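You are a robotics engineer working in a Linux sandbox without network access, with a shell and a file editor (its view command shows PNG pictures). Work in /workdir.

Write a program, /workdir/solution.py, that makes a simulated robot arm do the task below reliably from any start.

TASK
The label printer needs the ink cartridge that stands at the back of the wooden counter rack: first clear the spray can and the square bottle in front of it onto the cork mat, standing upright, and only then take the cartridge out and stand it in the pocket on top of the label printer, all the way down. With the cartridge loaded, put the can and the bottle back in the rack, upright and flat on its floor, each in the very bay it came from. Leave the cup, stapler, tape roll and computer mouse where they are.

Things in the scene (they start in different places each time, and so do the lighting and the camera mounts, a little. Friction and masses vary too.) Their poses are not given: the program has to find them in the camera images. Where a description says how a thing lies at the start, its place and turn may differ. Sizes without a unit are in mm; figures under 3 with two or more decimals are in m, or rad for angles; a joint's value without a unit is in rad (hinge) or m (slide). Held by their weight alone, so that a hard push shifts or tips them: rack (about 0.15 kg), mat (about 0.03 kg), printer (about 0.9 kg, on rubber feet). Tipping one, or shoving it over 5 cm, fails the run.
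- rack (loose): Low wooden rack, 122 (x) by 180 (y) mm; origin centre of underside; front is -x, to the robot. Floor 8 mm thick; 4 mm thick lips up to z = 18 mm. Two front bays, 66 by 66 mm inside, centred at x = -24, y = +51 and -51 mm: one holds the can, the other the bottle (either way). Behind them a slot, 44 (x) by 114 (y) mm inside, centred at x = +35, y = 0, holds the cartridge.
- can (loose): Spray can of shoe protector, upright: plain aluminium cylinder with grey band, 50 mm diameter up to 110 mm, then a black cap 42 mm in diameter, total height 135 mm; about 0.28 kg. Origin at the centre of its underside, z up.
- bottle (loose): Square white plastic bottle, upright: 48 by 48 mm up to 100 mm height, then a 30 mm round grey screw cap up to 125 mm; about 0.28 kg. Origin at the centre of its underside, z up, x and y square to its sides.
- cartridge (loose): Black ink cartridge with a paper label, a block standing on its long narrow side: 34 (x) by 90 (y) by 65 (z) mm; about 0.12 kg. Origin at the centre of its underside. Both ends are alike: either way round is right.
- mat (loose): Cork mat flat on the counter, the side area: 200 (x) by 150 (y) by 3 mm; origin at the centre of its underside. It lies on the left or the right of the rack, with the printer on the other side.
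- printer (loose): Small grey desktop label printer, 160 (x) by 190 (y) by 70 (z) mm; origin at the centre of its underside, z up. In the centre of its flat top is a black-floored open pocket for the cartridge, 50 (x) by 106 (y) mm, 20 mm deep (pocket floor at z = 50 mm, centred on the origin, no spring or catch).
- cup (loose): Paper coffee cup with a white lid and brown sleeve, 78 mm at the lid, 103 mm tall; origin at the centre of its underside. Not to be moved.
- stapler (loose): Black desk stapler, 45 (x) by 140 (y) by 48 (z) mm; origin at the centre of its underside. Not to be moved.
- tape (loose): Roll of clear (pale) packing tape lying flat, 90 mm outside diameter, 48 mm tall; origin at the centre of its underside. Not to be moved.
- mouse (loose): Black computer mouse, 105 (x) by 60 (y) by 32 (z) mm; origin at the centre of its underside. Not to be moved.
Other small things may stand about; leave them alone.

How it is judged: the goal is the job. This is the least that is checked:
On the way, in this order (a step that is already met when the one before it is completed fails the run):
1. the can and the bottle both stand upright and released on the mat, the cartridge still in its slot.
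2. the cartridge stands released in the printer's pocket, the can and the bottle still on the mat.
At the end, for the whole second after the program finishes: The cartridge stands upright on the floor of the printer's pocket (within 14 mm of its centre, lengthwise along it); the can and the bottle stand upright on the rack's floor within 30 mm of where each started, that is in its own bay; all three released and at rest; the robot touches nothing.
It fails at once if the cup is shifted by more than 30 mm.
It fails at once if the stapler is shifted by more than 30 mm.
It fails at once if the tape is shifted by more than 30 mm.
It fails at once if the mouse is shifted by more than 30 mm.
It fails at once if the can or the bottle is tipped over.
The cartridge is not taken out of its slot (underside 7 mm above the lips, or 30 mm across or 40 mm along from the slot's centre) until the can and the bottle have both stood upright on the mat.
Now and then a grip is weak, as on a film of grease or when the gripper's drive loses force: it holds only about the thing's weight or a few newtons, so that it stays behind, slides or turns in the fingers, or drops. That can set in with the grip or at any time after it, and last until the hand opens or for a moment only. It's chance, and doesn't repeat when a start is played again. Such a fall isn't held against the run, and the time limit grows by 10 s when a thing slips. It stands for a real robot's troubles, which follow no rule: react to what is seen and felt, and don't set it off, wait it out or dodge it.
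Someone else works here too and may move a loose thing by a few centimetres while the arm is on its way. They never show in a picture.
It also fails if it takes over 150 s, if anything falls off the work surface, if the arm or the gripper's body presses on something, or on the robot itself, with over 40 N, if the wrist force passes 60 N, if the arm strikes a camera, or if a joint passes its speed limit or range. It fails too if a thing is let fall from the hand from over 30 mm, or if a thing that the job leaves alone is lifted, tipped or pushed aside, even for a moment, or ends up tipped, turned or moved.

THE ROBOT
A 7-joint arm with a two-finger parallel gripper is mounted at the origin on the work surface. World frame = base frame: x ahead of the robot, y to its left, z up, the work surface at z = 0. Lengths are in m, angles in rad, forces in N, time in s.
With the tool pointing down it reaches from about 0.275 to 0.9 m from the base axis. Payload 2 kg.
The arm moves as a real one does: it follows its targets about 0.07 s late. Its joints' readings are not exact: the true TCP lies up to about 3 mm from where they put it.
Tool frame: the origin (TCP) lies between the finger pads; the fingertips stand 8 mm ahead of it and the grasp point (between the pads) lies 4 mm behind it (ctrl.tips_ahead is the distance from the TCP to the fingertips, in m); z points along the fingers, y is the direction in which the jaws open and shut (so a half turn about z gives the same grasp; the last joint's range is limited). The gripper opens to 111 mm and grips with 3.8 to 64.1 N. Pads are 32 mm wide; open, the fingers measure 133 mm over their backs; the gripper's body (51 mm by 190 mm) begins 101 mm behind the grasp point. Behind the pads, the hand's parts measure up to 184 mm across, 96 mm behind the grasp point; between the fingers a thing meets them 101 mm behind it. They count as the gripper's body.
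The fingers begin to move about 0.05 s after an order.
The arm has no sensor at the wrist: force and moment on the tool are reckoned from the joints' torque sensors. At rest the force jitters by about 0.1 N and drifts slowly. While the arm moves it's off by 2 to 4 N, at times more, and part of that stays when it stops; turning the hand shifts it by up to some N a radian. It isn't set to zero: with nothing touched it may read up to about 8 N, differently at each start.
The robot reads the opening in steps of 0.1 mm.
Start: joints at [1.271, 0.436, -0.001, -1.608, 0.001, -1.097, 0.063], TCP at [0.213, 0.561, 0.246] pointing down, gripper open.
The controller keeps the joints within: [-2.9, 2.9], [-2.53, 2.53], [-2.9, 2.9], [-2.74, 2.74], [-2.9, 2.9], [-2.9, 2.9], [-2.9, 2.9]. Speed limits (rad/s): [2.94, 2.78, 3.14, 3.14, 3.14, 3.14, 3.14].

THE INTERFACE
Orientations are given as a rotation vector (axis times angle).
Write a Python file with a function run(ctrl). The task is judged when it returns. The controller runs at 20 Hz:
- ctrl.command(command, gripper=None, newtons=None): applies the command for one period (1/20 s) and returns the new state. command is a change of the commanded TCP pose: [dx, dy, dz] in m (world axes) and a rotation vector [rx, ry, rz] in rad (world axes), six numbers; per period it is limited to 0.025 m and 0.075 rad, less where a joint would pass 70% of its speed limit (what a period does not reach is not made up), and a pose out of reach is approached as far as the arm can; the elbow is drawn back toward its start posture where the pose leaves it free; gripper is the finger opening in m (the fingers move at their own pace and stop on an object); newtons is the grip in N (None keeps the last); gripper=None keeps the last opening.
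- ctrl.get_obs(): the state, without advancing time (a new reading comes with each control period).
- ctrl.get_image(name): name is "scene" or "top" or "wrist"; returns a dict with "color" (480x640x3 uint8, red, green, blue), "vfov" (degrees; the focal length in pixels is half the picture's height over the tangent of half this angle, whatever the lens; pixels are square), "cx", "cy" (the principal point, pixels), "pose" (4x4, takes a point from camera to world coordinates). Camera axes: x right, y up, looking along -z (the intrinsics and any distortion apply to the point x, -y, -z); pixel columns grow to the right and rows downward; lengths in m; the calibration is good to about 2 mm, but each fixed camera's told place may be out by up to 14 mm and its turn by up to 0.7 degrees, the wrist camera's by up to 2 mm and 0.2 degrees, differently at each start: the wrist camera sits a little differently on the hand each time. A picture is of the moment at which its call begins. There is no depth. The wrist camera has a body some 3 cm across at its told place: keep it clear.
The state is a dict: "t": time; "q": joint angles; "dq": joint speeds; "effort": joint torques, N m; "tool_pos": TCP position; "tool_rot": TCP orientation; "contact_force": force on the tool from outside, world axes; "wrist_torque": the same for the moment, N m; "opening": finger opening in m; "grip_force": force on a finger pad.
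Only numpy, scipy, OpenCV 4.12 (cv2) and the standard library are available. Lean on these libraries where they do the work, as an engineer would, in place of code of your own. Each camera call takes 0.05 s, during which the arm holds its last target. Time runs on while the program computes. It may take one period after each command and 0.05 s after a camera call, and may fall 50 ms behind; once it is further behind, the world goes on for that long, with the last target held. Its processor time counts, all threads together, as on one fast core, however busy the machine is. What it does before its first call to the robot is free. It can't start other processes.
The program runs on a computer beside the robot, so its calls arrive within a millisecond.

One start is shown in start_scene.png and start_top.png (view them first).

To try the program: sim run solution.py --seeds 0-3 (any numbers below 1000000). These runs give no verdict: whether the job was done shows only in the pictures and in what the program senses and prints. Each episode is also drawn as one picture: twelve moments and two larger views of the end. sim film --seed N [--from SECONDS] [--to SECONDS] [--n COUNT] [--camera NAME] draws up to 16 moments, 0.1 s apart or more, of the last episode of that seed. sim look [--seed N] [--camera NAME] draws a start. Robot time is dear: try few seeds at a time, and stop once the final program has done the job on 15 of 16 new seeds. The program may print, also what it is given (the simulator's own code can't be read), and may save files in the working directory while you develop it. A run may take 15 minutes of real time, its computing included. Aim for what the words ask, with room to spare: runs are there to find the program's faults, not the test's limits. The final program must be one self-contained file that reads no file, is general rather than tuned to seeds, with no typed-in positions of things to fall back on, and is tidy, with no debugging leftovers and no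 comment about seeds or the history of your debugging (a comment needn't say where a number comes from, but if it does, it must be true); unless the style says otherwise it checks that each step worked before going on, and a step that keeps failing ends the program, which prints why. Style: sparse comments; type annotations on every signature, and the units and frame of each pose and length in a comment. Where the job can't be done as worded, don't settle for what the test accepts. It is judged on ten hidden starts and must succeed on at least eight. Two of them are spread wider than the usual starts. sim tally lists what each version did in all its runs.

View /workdir/start_scene.png

View /workdir/start_top.png

```bash
cd /workdir; ls -la; sim --help; sim run --help; sim look --help; sim film --help; nproc; python3 -V
```

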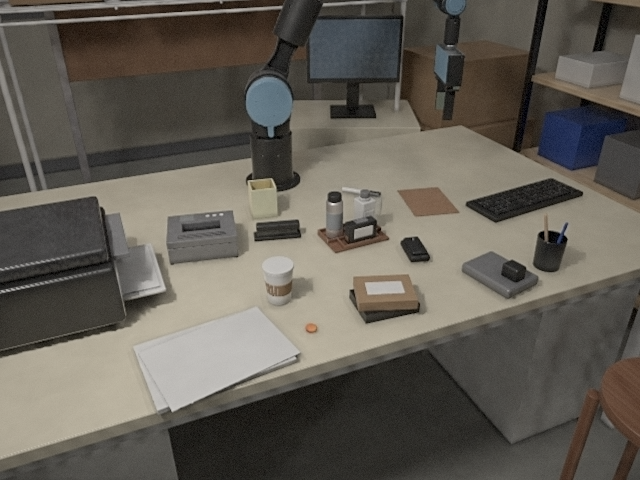

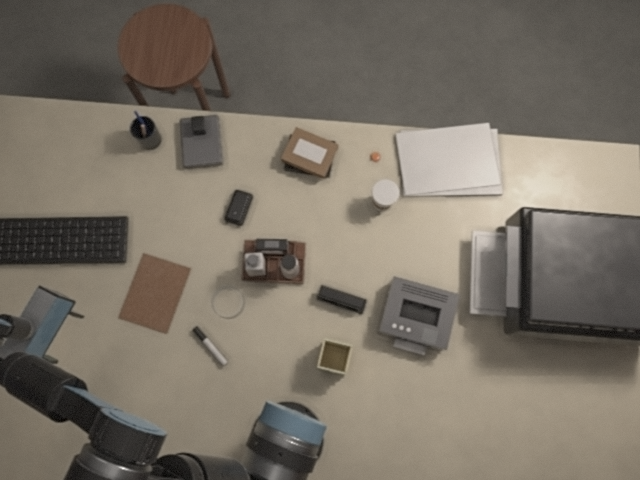

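```text
total 796
drwxr-xr-x  3 agent agent   4096 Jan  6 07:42 .
drwxr-xr-x 23 root  root    4096 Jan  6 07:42 ..
drwxr-xr-x  2 agent agent   4096 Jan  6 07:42 pics
-rw-r--r--  1 agent agent 431844 Jan  1  1970 start_scene.png
-rw-r--r--  1 agent agent 366931 Jan  1  1970 start_top.png
usage: sim [-h] {run,look,film,tally} ...

positional arguments:
  {run,look,film,tally}

options:
  -h, --help            show this help message and exit
usage: sim run [-h] [--seeds SEEDS] [--film] program

positional arguments:
  program

options:
  -h, --help     show this help message and exit
  --seeds SEEDS
  --film
usage: sim look [-h] [--seed SEED] [--camera CAMERA]

options:
  -h, --help       show this help message and exit
  --seed SEED
  --camera CAMERA
usage: sim film [-h] [--seed SEED] [--from START] [--to STOP] [--n N]
                [--camera CAMERA]

options:
  -h, --help       show this help message and exit
  --seed SEED
  --from START
  --to STOP
  --n N
  --camera CAMERA
4
Python 3.13.15
```

```bash
cd /workdir; for s in 1 2 3 4 5 6 7 8; do sim look --seed $s --camera top; done; sim look --seed 1 --camera wrist; sim look --seed 1; ls pics; sim tally
```

```text
picture: /workdir/pics/look_1.png
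picture: /workdir/pics/look_2.png
picture: /workdir/pics/look_3.png
picture: /workdir/pics/look_4.png
picture: /workdir/pics/look_5.png
picture: /workdir/pics/look_6.png
picture: /workdir/pics/look_7.png
picture: /workdir/pics/look_8.png
picture: /workdir/pics/look_9.png
picture: /workdir/pics/look_10.png
look_1.png
look_10.png
look_2.png
look_3.png
look_4.png
look_5.png
look_6.png
look_7.png
look_8.png
look_9.png
no runs yet
```

```bash
cd /workdir; python3 -c "
import cv2,numpy as np
I=[cv2.imread(f'pics/look_{i}.png') for i in range(1,11)]
print([i.shape for i in I])
cv2.imwrite('m1.png',np.vstack([np.hstack(I[0:2]),np.hstack(I[2:4])]))
cv2.imwrite('m2.png',np.vstack([np.hstack(I[4:6]),np.hstack(I[6:8])]))
cv2.imwrite('m3.png',np.hstack(I[8:10]))
"
```

View /workdir/m1.png

View /workdir/m2.png

View /workdir/m3.png

```text
[(480, 640, 3), (480, 640, 3), (480, 640, 3), (480, 640, 3), (480, 640, 3), (480, 640, 3), (480, 640, 3), (480, 640, 3), (480, 640, 3), (480, 640, 3)]
```

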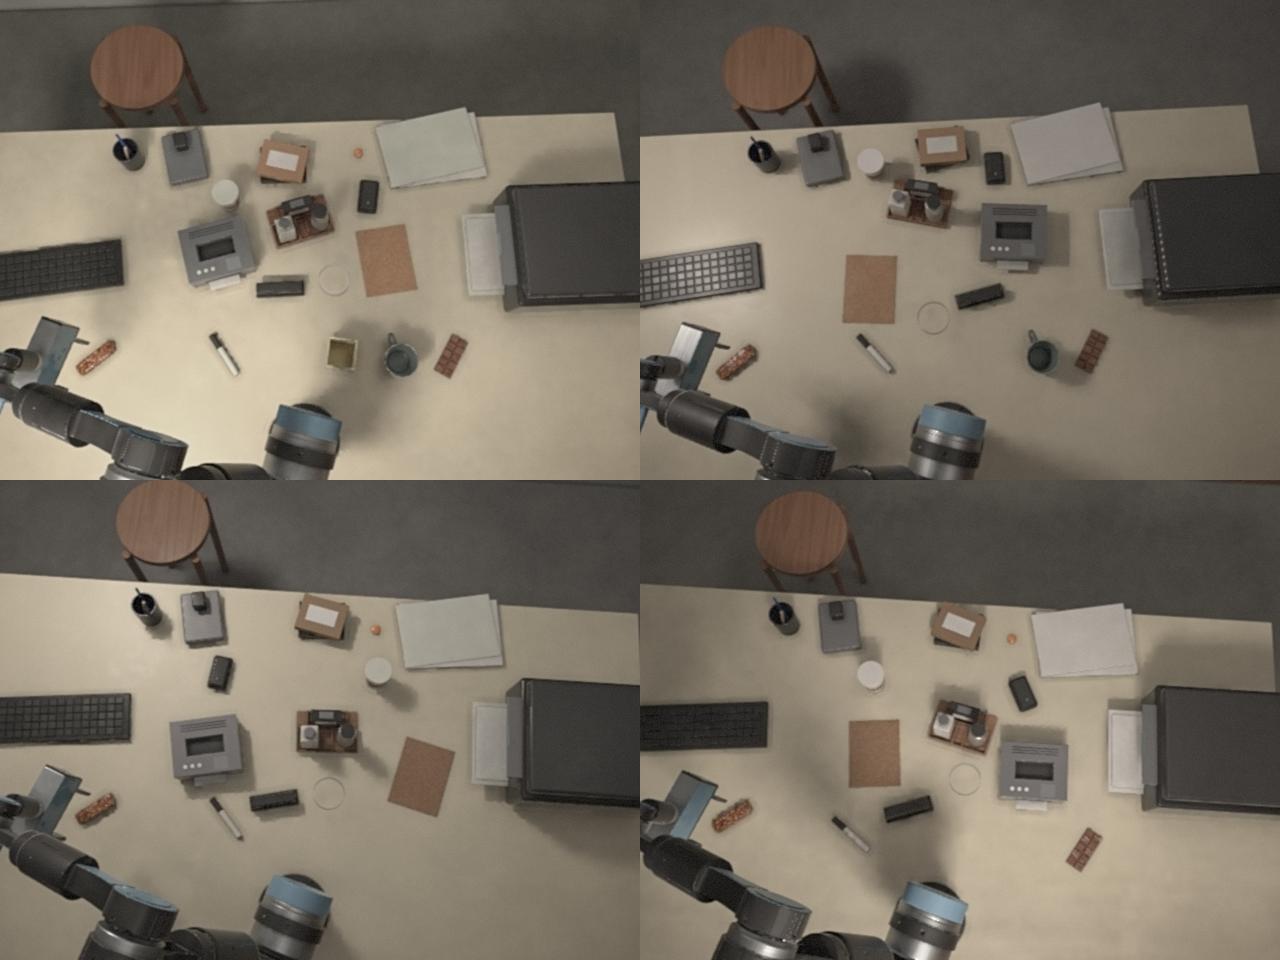

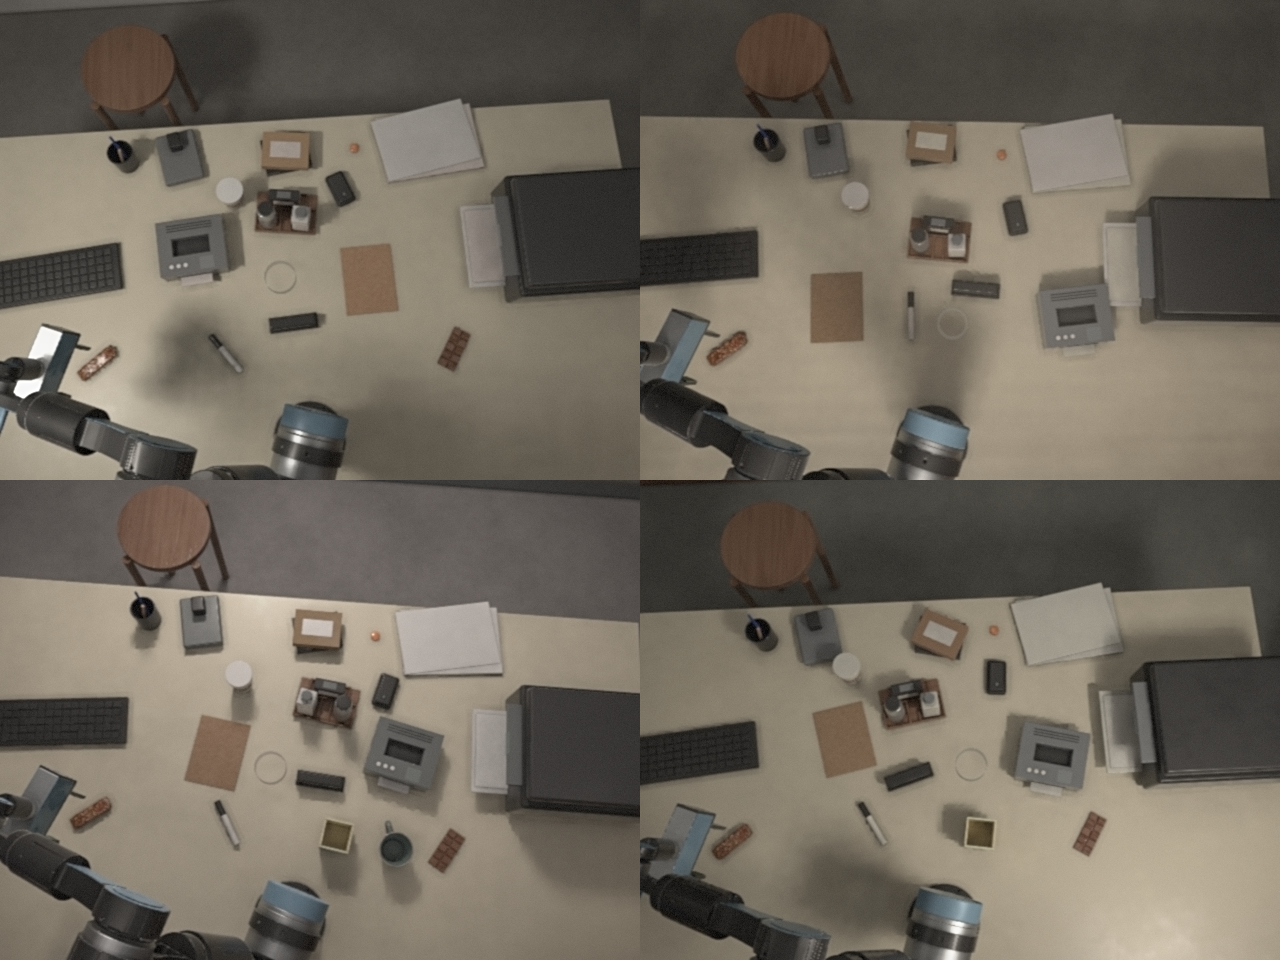

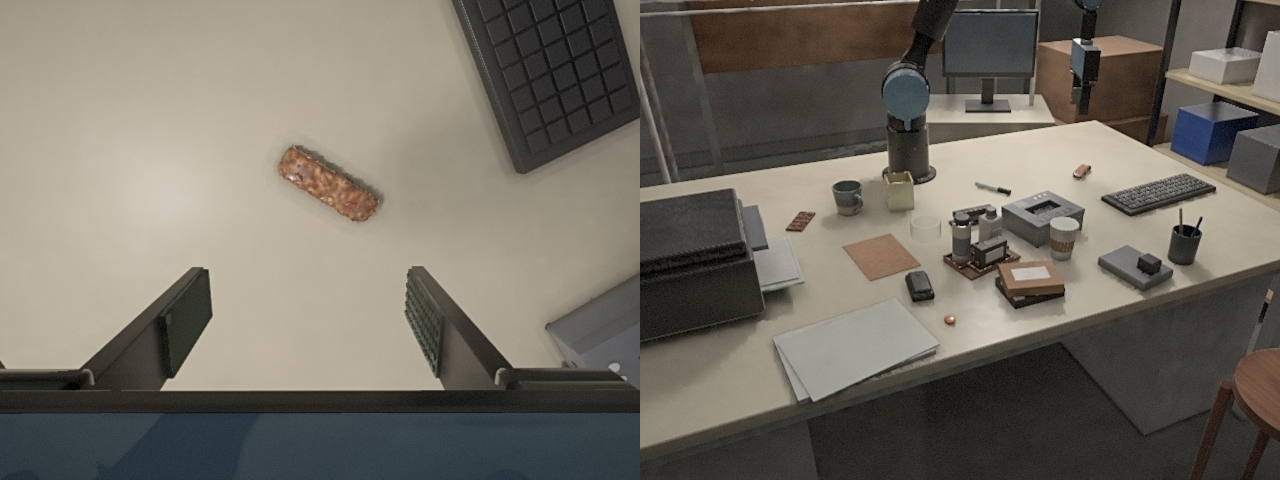

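```bash
cd /workdir; mkdir -p data; cat > probe.py <<'E'
import numpy as np, pickle, time, cv2
from scipy.spatial.transform import Rotation as R
def run(ctrl):
    np.set_printoptions(precision=4,suppress=True)
    o=ctrl.get_obs(); print(o, ctrl.tips_ahead, [a for a in dir(ctrl) if a[0]!='_'])
    D=[]
    for n in ('top','scene','wrist'):
        im=ctrl.get_image(n); print(n,{k:v for k,v in im.items() if k!='color'}); D.append((n,im,o))
    T=np.eye(4);T[:3,:3]=R.from_rotvec(o['tool_rot']).as_matrix();T[:3,3]=o['tool_pos']
    print(T); print(np.linalg.inv(T)@np.array(im['pose']))
    p=np.array(o['tool_pos']); r=R.from_rotvec(o['tool_rot']); r0=r
    yaw0=np.arctan2(T[1,0],T[0,0])
    base=0 if abs(yaw0-1.2)<1.5 else np.pi
    def go(pt,yaw):
        nonlocal p,r
        rt=R.from_euler('z',base+yaw)*R.from_euler('x',np.pi)
        dp=np.array(pt)-p; dr=(rt*r.inv()).as_rotvec()
        n=int(max(np.linalg.norm(dp)/0.012,np.linalg.norm(dr)/0.04,6))+1
        s=np.linspace(0,1,n+1); s=s*s*(3-2*s)
        for d in np.diff(s): o=ctrl.command(np.r_[dp*d,dr*d])
        p=np.array(pt);r=rt
        for i in range(8):
            o=ctrl.command(np.zeros(6)); print('   ',np.array(o['tool_pos'])-p, (R.from_rotvec(o['tool_rot'])*r.inv()).as_rotvec(),np.array(o['contact_force']))
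        print(o['t'],o['q'])
        D.append(('wrist',ctrl.get_image('wrist'),o))
    go([.45,.3,.28],0); go([.5,0,.28],0); go([.5,0,.22],0);go([.55,0,.22],np.pi/2); go([.45,-.28,.25],0)
    pickle.dump(D,open('data/probe.pkl','wb'))
    cv2.imwrite('m1.png',np.vstack([np.hstack([D[i][1]['color'] for i in ii]) for ii in ((3,4),(5,6),(7,0))])[...,::-1])
E
sim run probe.py --seeds 1
```

View /workdir/m1.png

```text
seed 1: ran (10.9 s)
  peaks (forces smoothed over 0.04 s; joint_speed as a share of its limit): {'wrist_N': 2.29, 'joint_speed': 0.35}
  printed:
    {'t': 0.0, 'q': array([ 1.2714,  0.4363, -0.0011, -1.609 ,  0.0007, -1.0971,  0.063 ]), 'dq': array([-0.0009,  0.    ,  0.0009,  0.0005,  0.0004,  0.0011,  0.0004]), 'effort': array([  1.0428, -45.1643,  -0.9708,  15.7298,  -0.8005,   0.683 ,
            -0.1949]), 'tool_pos': array([0.2133, 0.5604, 0.2462]), 'tool_rot': array([ 2.5863,  1.7828, -0.0012]), 'contact_force': array([ 0.099 , -3.7093, -1.2836]), 'wrist_torque': array([-0.1755,  0.0569, -0.1964]), 'grip_force': 0.0, 'opening': 0.11114199999999999} 0.008 ['MotionError', 'command', 'get_image', 'get_obs', 'tips_ahead']
    top {'vfov': 42.8342599053379, 'cx': 315.9515650362497, 'cy': 243.3813607170051, 'pose': array([[-0.032 ,  0.9736, -0.226 ,  0.1341],
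           [-0.9994, -0.0346, -0.0075, -0.0415],
           [-0.0151,  0.2257,  0.9741,  1.7693],
           [ 0.    ,  0.    ,  0.    ,  1.    ]])}
    scene {'vfov': 46.90137612029214, 'cx': 318.7587190493833, 'cy': 235.88066679401166, 'pose': array([[ 0.3986, -0.4645,  0.7908,  1.7803],
           [ 0.9171,  0.1904, -0.3504, -0.5862],
           [ 0.0122,  0.8649,  0.5019,  0.813 ],
           [ 0.    ,  0.    ,  0.    ,  1.    ]])}
    wrist {'vfov': 66.15845657786272, 'cx': 321.39615417280277, 'cy': 240.54200510686707, 'pose': array([[ 0.9347,  0.343 ,  0.0927,  0.2513],
           [-0.3553,  0.9019,  0.2456,  0.636 ],
           [ 0.0007, -0.2625,  0.9649,  0.4357],
           [ 0.    ,  0.    ,  0.    ,  1.    ]])}
    [[ 0.3558  0.9346 -0.0004  0.2133]
     [ 0.9346 -0.3558 -0.0007  0.5604]
     [-0.0008 -0.0001 -1.      0.2462]
     [ 0.      0.      0.      1.    ]]
    [[ 0.0005  0.9651  0.2617  0.084 ]
     [ 1.     -0.0003 -0.0009  0.0087]
     [-0.0008  0.2617 -0.9651 -0.1897]
     [ 0.      0.      0.      1.    ]]
        [ 0.0011 -0.0017  0.0006] [ 0.0006 -0.0015 -0.0045] [-5.1899 -3.9527 -1.0451]
        [ 0.0011 -0.0011  0.0003] [ 0.0003 -0.0009 -0.0044] [-5.612  -3.6521 -1.3154]
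        [0.0006 0.0003 0.    ] [ 0.0003 -0.0004 -0.0018] [-5.7778 -3.369  -1.4   ]
        [-0.0001  0.0014 -0.0001] [0.0003 0.0001 0.0006] [-5.4866 -3.6381 -1.3298]
        [-0.0006  0.0019 -0.0001] [0.0002 0.0003 0.002 ] [-5.4938 -3.6    -1.1122]
        [-0.0007  0.0019  0.    ] [0.     0.0003 0.0024] [-5.4537 -3.6808 -0.8241]
        [-0.0007  0.0016  0.0002] [-0.0002  0.0002  0.0021] [-5.3665 -3.5311 -0.8846]
        [-0.0006  0.0012  0.0003] [-0.0003  0.0001  0.0016] [-5.4871 -3.6917 -1.0278]
    2.1 [ 0.8613  0.3683 -0.2686 -1.6578  0.1057 -1.13    0.5631]
        [-0.0006 -0.0032  0.0007] [-0.0003 -0.002  -0.0086] [-5.4091 -3.3337 -1.2212]
        [-0.0003 -0.0023  0.0004] [ 0.0002 -0.0014 -0.0061] [-5.0824 -2.6225 -1.3826]
        [ 0.0001 -0.0006  0.0002] [ 0.0003 -0.001  -0.0019] [-4.9544 -2.6495 -1.5257]
        [0.0005 0.0011 0.0001] [ 0.0005 -0.001   0.0013] [-5.1012 -2.7812 -1.6126]
        [0.0007 0.0021 0.0001] [ 0.0004 -0.001   0.0032] [-5.1535 -2.8071 -1.9808]
        [0.0006 0.0024 0.0002] [ 0.0003 -0.001   0.0039] [-5.0339 -2.7084 -2.041 ]
        [0.0005 0.0022 0.0003] [ 0.0002 -0.0009  0.0037] [-5.1689 -2.5952 -2.1809]
        [0.0003 0.0019 0.0003] [ 0.     -0.0008  0.003 ] [-5.2392 -2.5341 -2.1623]
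    3.85 [ 0.2979  0.2965 -0.2736 -1.7565  0.0887 -1.0997 -0.0076]
        [-0.002  -0.     -0.0005] [-0.0019  0.0051  0.0002] [-6.0691 -2.8108 -3.309 ]
        [-0.0022  0.0001 -0.0028] [-0.0017  0.0075  0.0003] [-6.7121 -2.6108 -2.608 ]
        [-0.0015  0.0003 -0.0022] [-0.0007  0.0058 -0.0004] [-6.265  -2.7979 -2.0056]
        [-0.0006  0.0004 -0.0009] [-0.0002  0.0025 -0.0004] [-6.3756 -3.4627 -2.0283]
        [0.     0.0004 0.0005] [ 0.0001 -0.0006 -0.0001] [-6.0222 -3.6934 -1.6524]
        [0.0005 0.0005 0.0014] [ 0.0005 -0.0027  0.0001] [-6.2562 -3.3225 -2.0989]
        [0.0009 0.0006 0.0019] [ 0.0007 -0.004   0.0003] [-6.2589 -3.4788 -2.0562]
        [0.0012 0.0007 0.002 ] [ 0.0007 -0.0045  0.0004] [-6.3348 -3.6943 -1.8607]
    4.65 [ 0.2522  0.3448 -0.2226 -1.8439  0.0919 -0.9582 -0.0107]
        [0.0004 0.0002 0.0008] [ 0.001  -0.0018 -0.0015] [ 1.7408 -1.1577 -1.1865]
        [0.0005 0.     0.0007] [ 0.0003 -0.0017  0.0004] [ 1.9269 -1.2437 -1.1996]
        [ 0.0004 -0.0001  0.0006] [ 0.0002 -0.0013  0.0005] [ 1.8463 -1.0289 -1.0814]
        [ 0.0003 -0.0001  0.0005] [ 0.0002 -0.0009  0.0002] [ 1.8818 -1.0973 -1.1967]
        [0.0002 0.     0.0005] [ 0.0003 -0.0006  0.0003] [ 2.0497 -0.9778 -1.096 ]
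        [0.0002 0.0002 0.0004] [ 0.0004 -0.0005  0.0004] [ 2.2967 -1.0429 -0.965 ]
        [0.0002 0.0004 0.0004] [ 0.0005 -0.0004  0.0006] [ 2.4108 -1.2703 -1.1543]
        [0.0002 0.0005 0.0004] [ 0.0006 -0.0003  0.0006] [ 2.2528 -1.3368 -1.0581]
    7.1 [ 0.0058  0.3631  0.0842 -1.7891 -0.0351 -0.9904 -1.4677]
        [-0.0007 -0.0004  0.0002] [ 0.0001 -0.0008 -0.0024] [-5.4115 -3.9317 -0.9102]
        [-0.0002 -0.0003  0.    ] [ 0.0003 -0.0004 -0.0025] [-5.0784 -3.7466 -0.9291]
        [ 0.0005  0.0002 -0.0001] [ 0.0005 -0.0004 -0.0011] [-5.1007 -3.2789 -0.953 ]
        [ 0.0008  0.0008 -0.0001] [ 0.0008 -0.0003  0.0001] [-5.2837 -3.272  -0.8657]
        [ 0.0008  0.0011 -0.    ] [ 0.0009 -0.0002  0.0008] [-5.4115 -3.3731 -1.0609]
        [0.0006 0.0012 0.0001] [ 0.0009 -0.0002  0.0009] [-5.3552 -3.6354 -0.9256]
        [0.0004 0.0011 0.0003] [ 0.0008 -0.0002  0.0007] [-5.2636 -3.6056 -0.9921]
        [0.0003 0.0009 0.0004] [ 0.0005 -0.0004  0.0005] [-5.2054 -3.4471 -0.9406]
    9.55 [-0.2875  0.3742 -0.2591 -1.728   0.1087 -1.0532 -0.5839]
seed 1 drawn, picture: /workdir/pics/film_1_1.png
1 run
```

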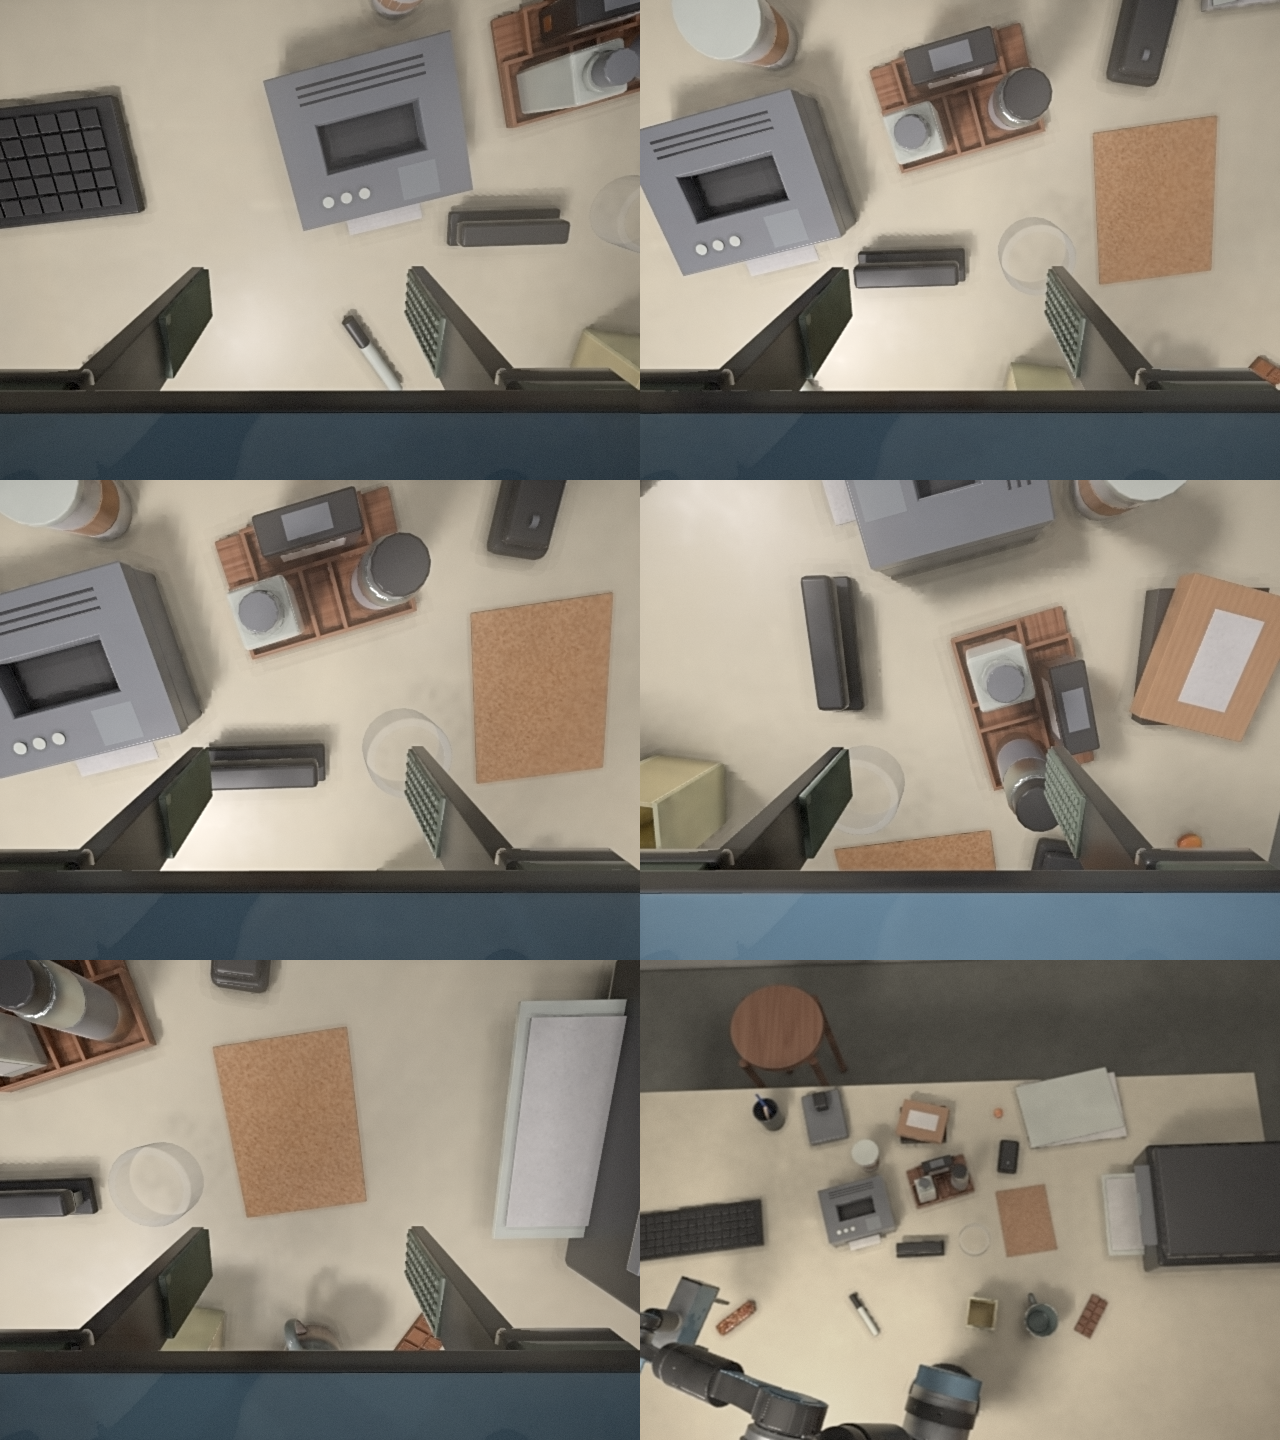

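```bash
cd /workdir; cat > z.py <<'E'
import pickle,cv2,numpy as np
D=pickle.load(open('data/probe.pkl','rb'))
def rect(im,c,z,half,res):
    f=240/np.tan(np.radians(im['vfov'])/2);P=np.array(im['pose'])
    g=np.arange(-half,half,res);X,Y=np.meshgrid(-g,-g,indexing='ij')
    p=(np.stack([X+c[0],Y+c[1],X*0+z],-1)-P[:3,3])@P[:3,:3]
    return cv2.remap(im['color'],(im['cx']+f*p[...,0]/-p[...,2]).astype('f4'),(im['cy']+f*p[...,1]/p[...,2]).astype('f4'),cv2.INTER_CUBIC)
a=cv2.resize(D[5][1]['color'][0:220,200:450],None,fx=2.72,fy=2.7273,interpolation=cv2.INTER_CUBIC)
b=cv2.resize(D[6][1]['color'][120:360,280:500],(550,600),interpolation=cv2.INTER_CUBIC)
c=rect(D[5][1],(.61,0),.018,.123,.0004)[:600,:615]; d=rect(D[6][1],(.61,0),.018,.123,.0004)[:600,:615]
cv2.imwrite('m1.png',np.vstack([np.hstack([a,b]),np.hstack([c,d])])[...,::-1])
for i in (4,5,6): print(D[i][1]['pose'][:3,3],D[i][2]['tool_pos'])
E
python3 z.py
```

View /workdir/m1.png

```text
[ 0.58424227 -0.00656758  0.47004991] [0.50033226 0.0018646  0.28032249]
[ 0.58444164 -0.00806061  0.41204292] [0.5012483  0.00070951 0.2220202 ]
[0.55878897 0.0844335  0.4100611 ] [5.50231567e-01 4.96843848e-04 2.20351657e-01]
```

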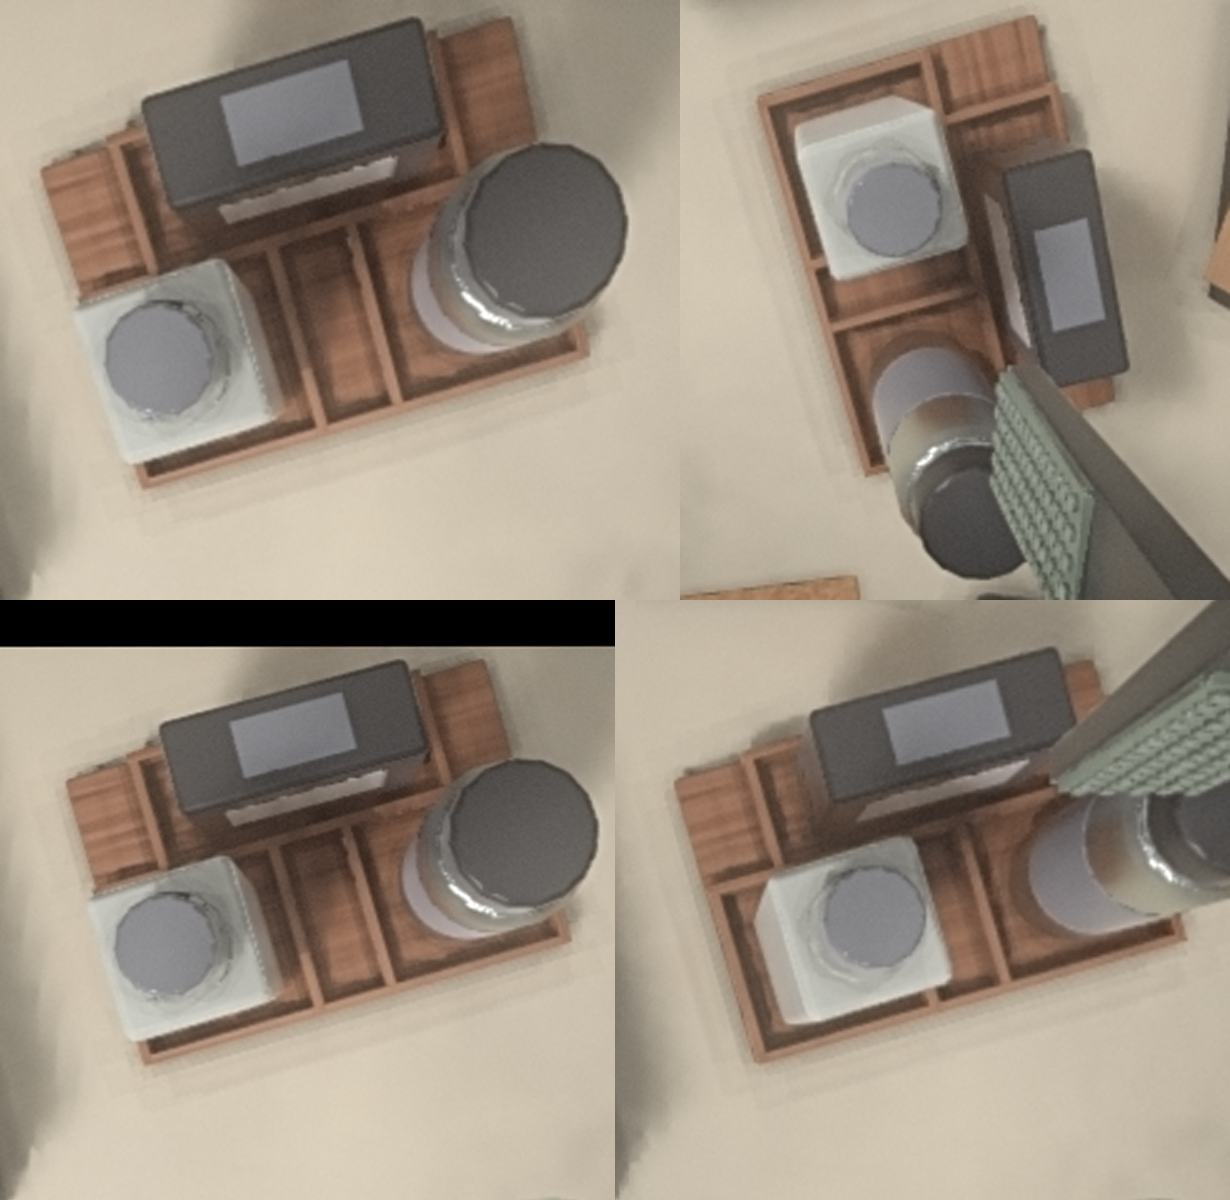

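```bash
cd /workdir; cat > grab.py <<'E'
import pickle,os,time
def run(ctrl):
    d={n:ctrl.get_image(n) for n in ('top','scene')}
    pickle.dump(d,open('data/top_%d.pkl'%time.time_ns(),'wb'))
E
time sim run grab.py --seeds 10-33 | tail -4; ls data | wc -l
cat > z.py <<'E'
import pickle,cv2,numpy as np,glob
def rect(im,z,res=.004):
    f=240/np.tan(np.radians(im['vfov'])/2);P=np.array(im['pose'])
    X,Y=np.meshgrid(np.arange(.9,.15,-res),np.arange(.62,-.62,-res),indexing='ij')
    p=(np.stack([X,Y,X*0+z],-1)-P[:3,3])@P[:3,:3]
    return cv2.remap(im['color'],(im['cx']+f*p[...,0]/-p[...,2]).astype('f4'),(im['cy']+f*p[...,1]/p[...,2]).astype('f4'),cv2.INTER_CUBIC)
I=[rect(pickle.load(open(f,'rb'))['top'],0) for f in sorted(glob.glob('data/top_*'))]
M=np.vstack([np.hstack(I[i:i+4]) for i in range(0,24,4)])
cv2.imwrite('m1.png',M[...,::-1])
l=np.log(M.astype('f4')+8);C=l[...,0]-l[...,2]
cv2.imwrite('m2.png',np.clip(C*300+50,0,255)[:570])
E
python3 z.py
```

View /workdir/m1.png

View /workdir/m2.png

```text
  peaks (forces smoothed over 0.04 s; joint_speed as a share of its limit): {'wrist_N': 0.01, 'joint_speed': 0.0}
seed 33: ran (1.4 s)
  peaks (forces smoothed over 0.04 s; joint_speed as a share of its limit): {'wrist_N': 0.01, 'joint_speed': 0.0}
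24 run
25

real	0m30.216s
user	0m0.046s
sys	0m0.004s
[ WARN:0@0.204] global loadsave.cpp:1063 imwrite_ Unsupported depth image for selected encoder is fallbacked to CV_8U.
```

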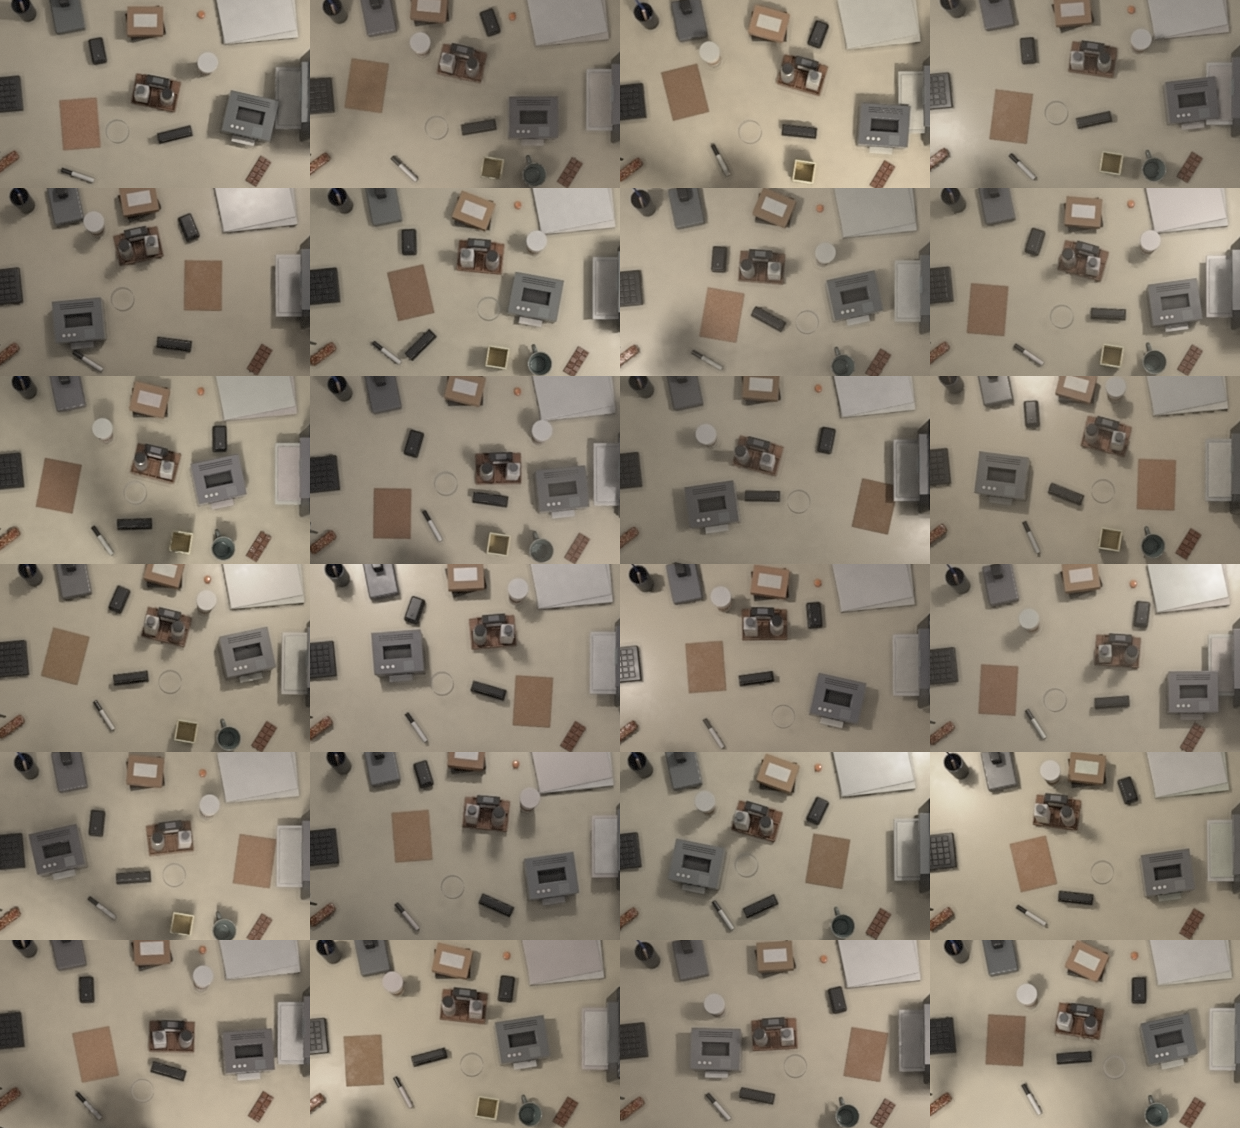

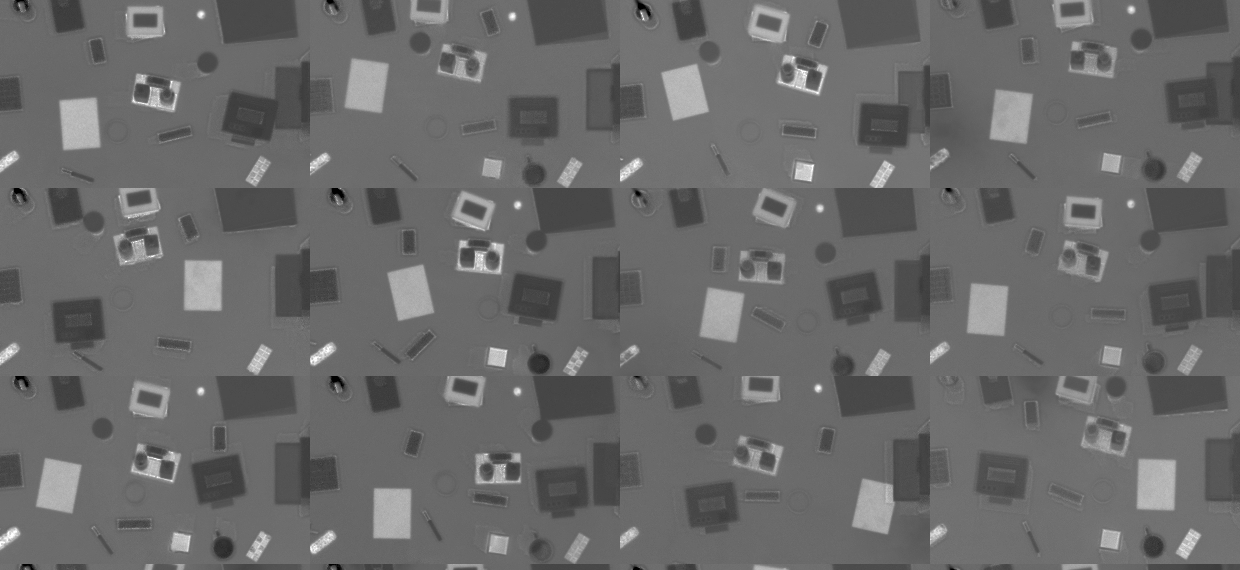

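```bash
cd /workdir; cat > z.py <<'E'
import pickle,cv2,numpy as np,glob
F=sorted(glob.glob('data/top_*'))
o=[]
for s in (20,25):
    d=pickle.load(open(F[s-10],'rb'))
    o.append(np.hstack([cv2.resize(d['scene']['color'][150:350,0:300],None,fx=2.2,fy=2.2,interpolation=2),cv2.resize(d['top']['color'][160:360,340:600],None,fx=2.2,fy=2.2,interpolation=2)]))
cv2.imwrite('m1.png',np.vstack(o)[...,::-1])
E
python3 z.py
```

View /workdir/m1.png

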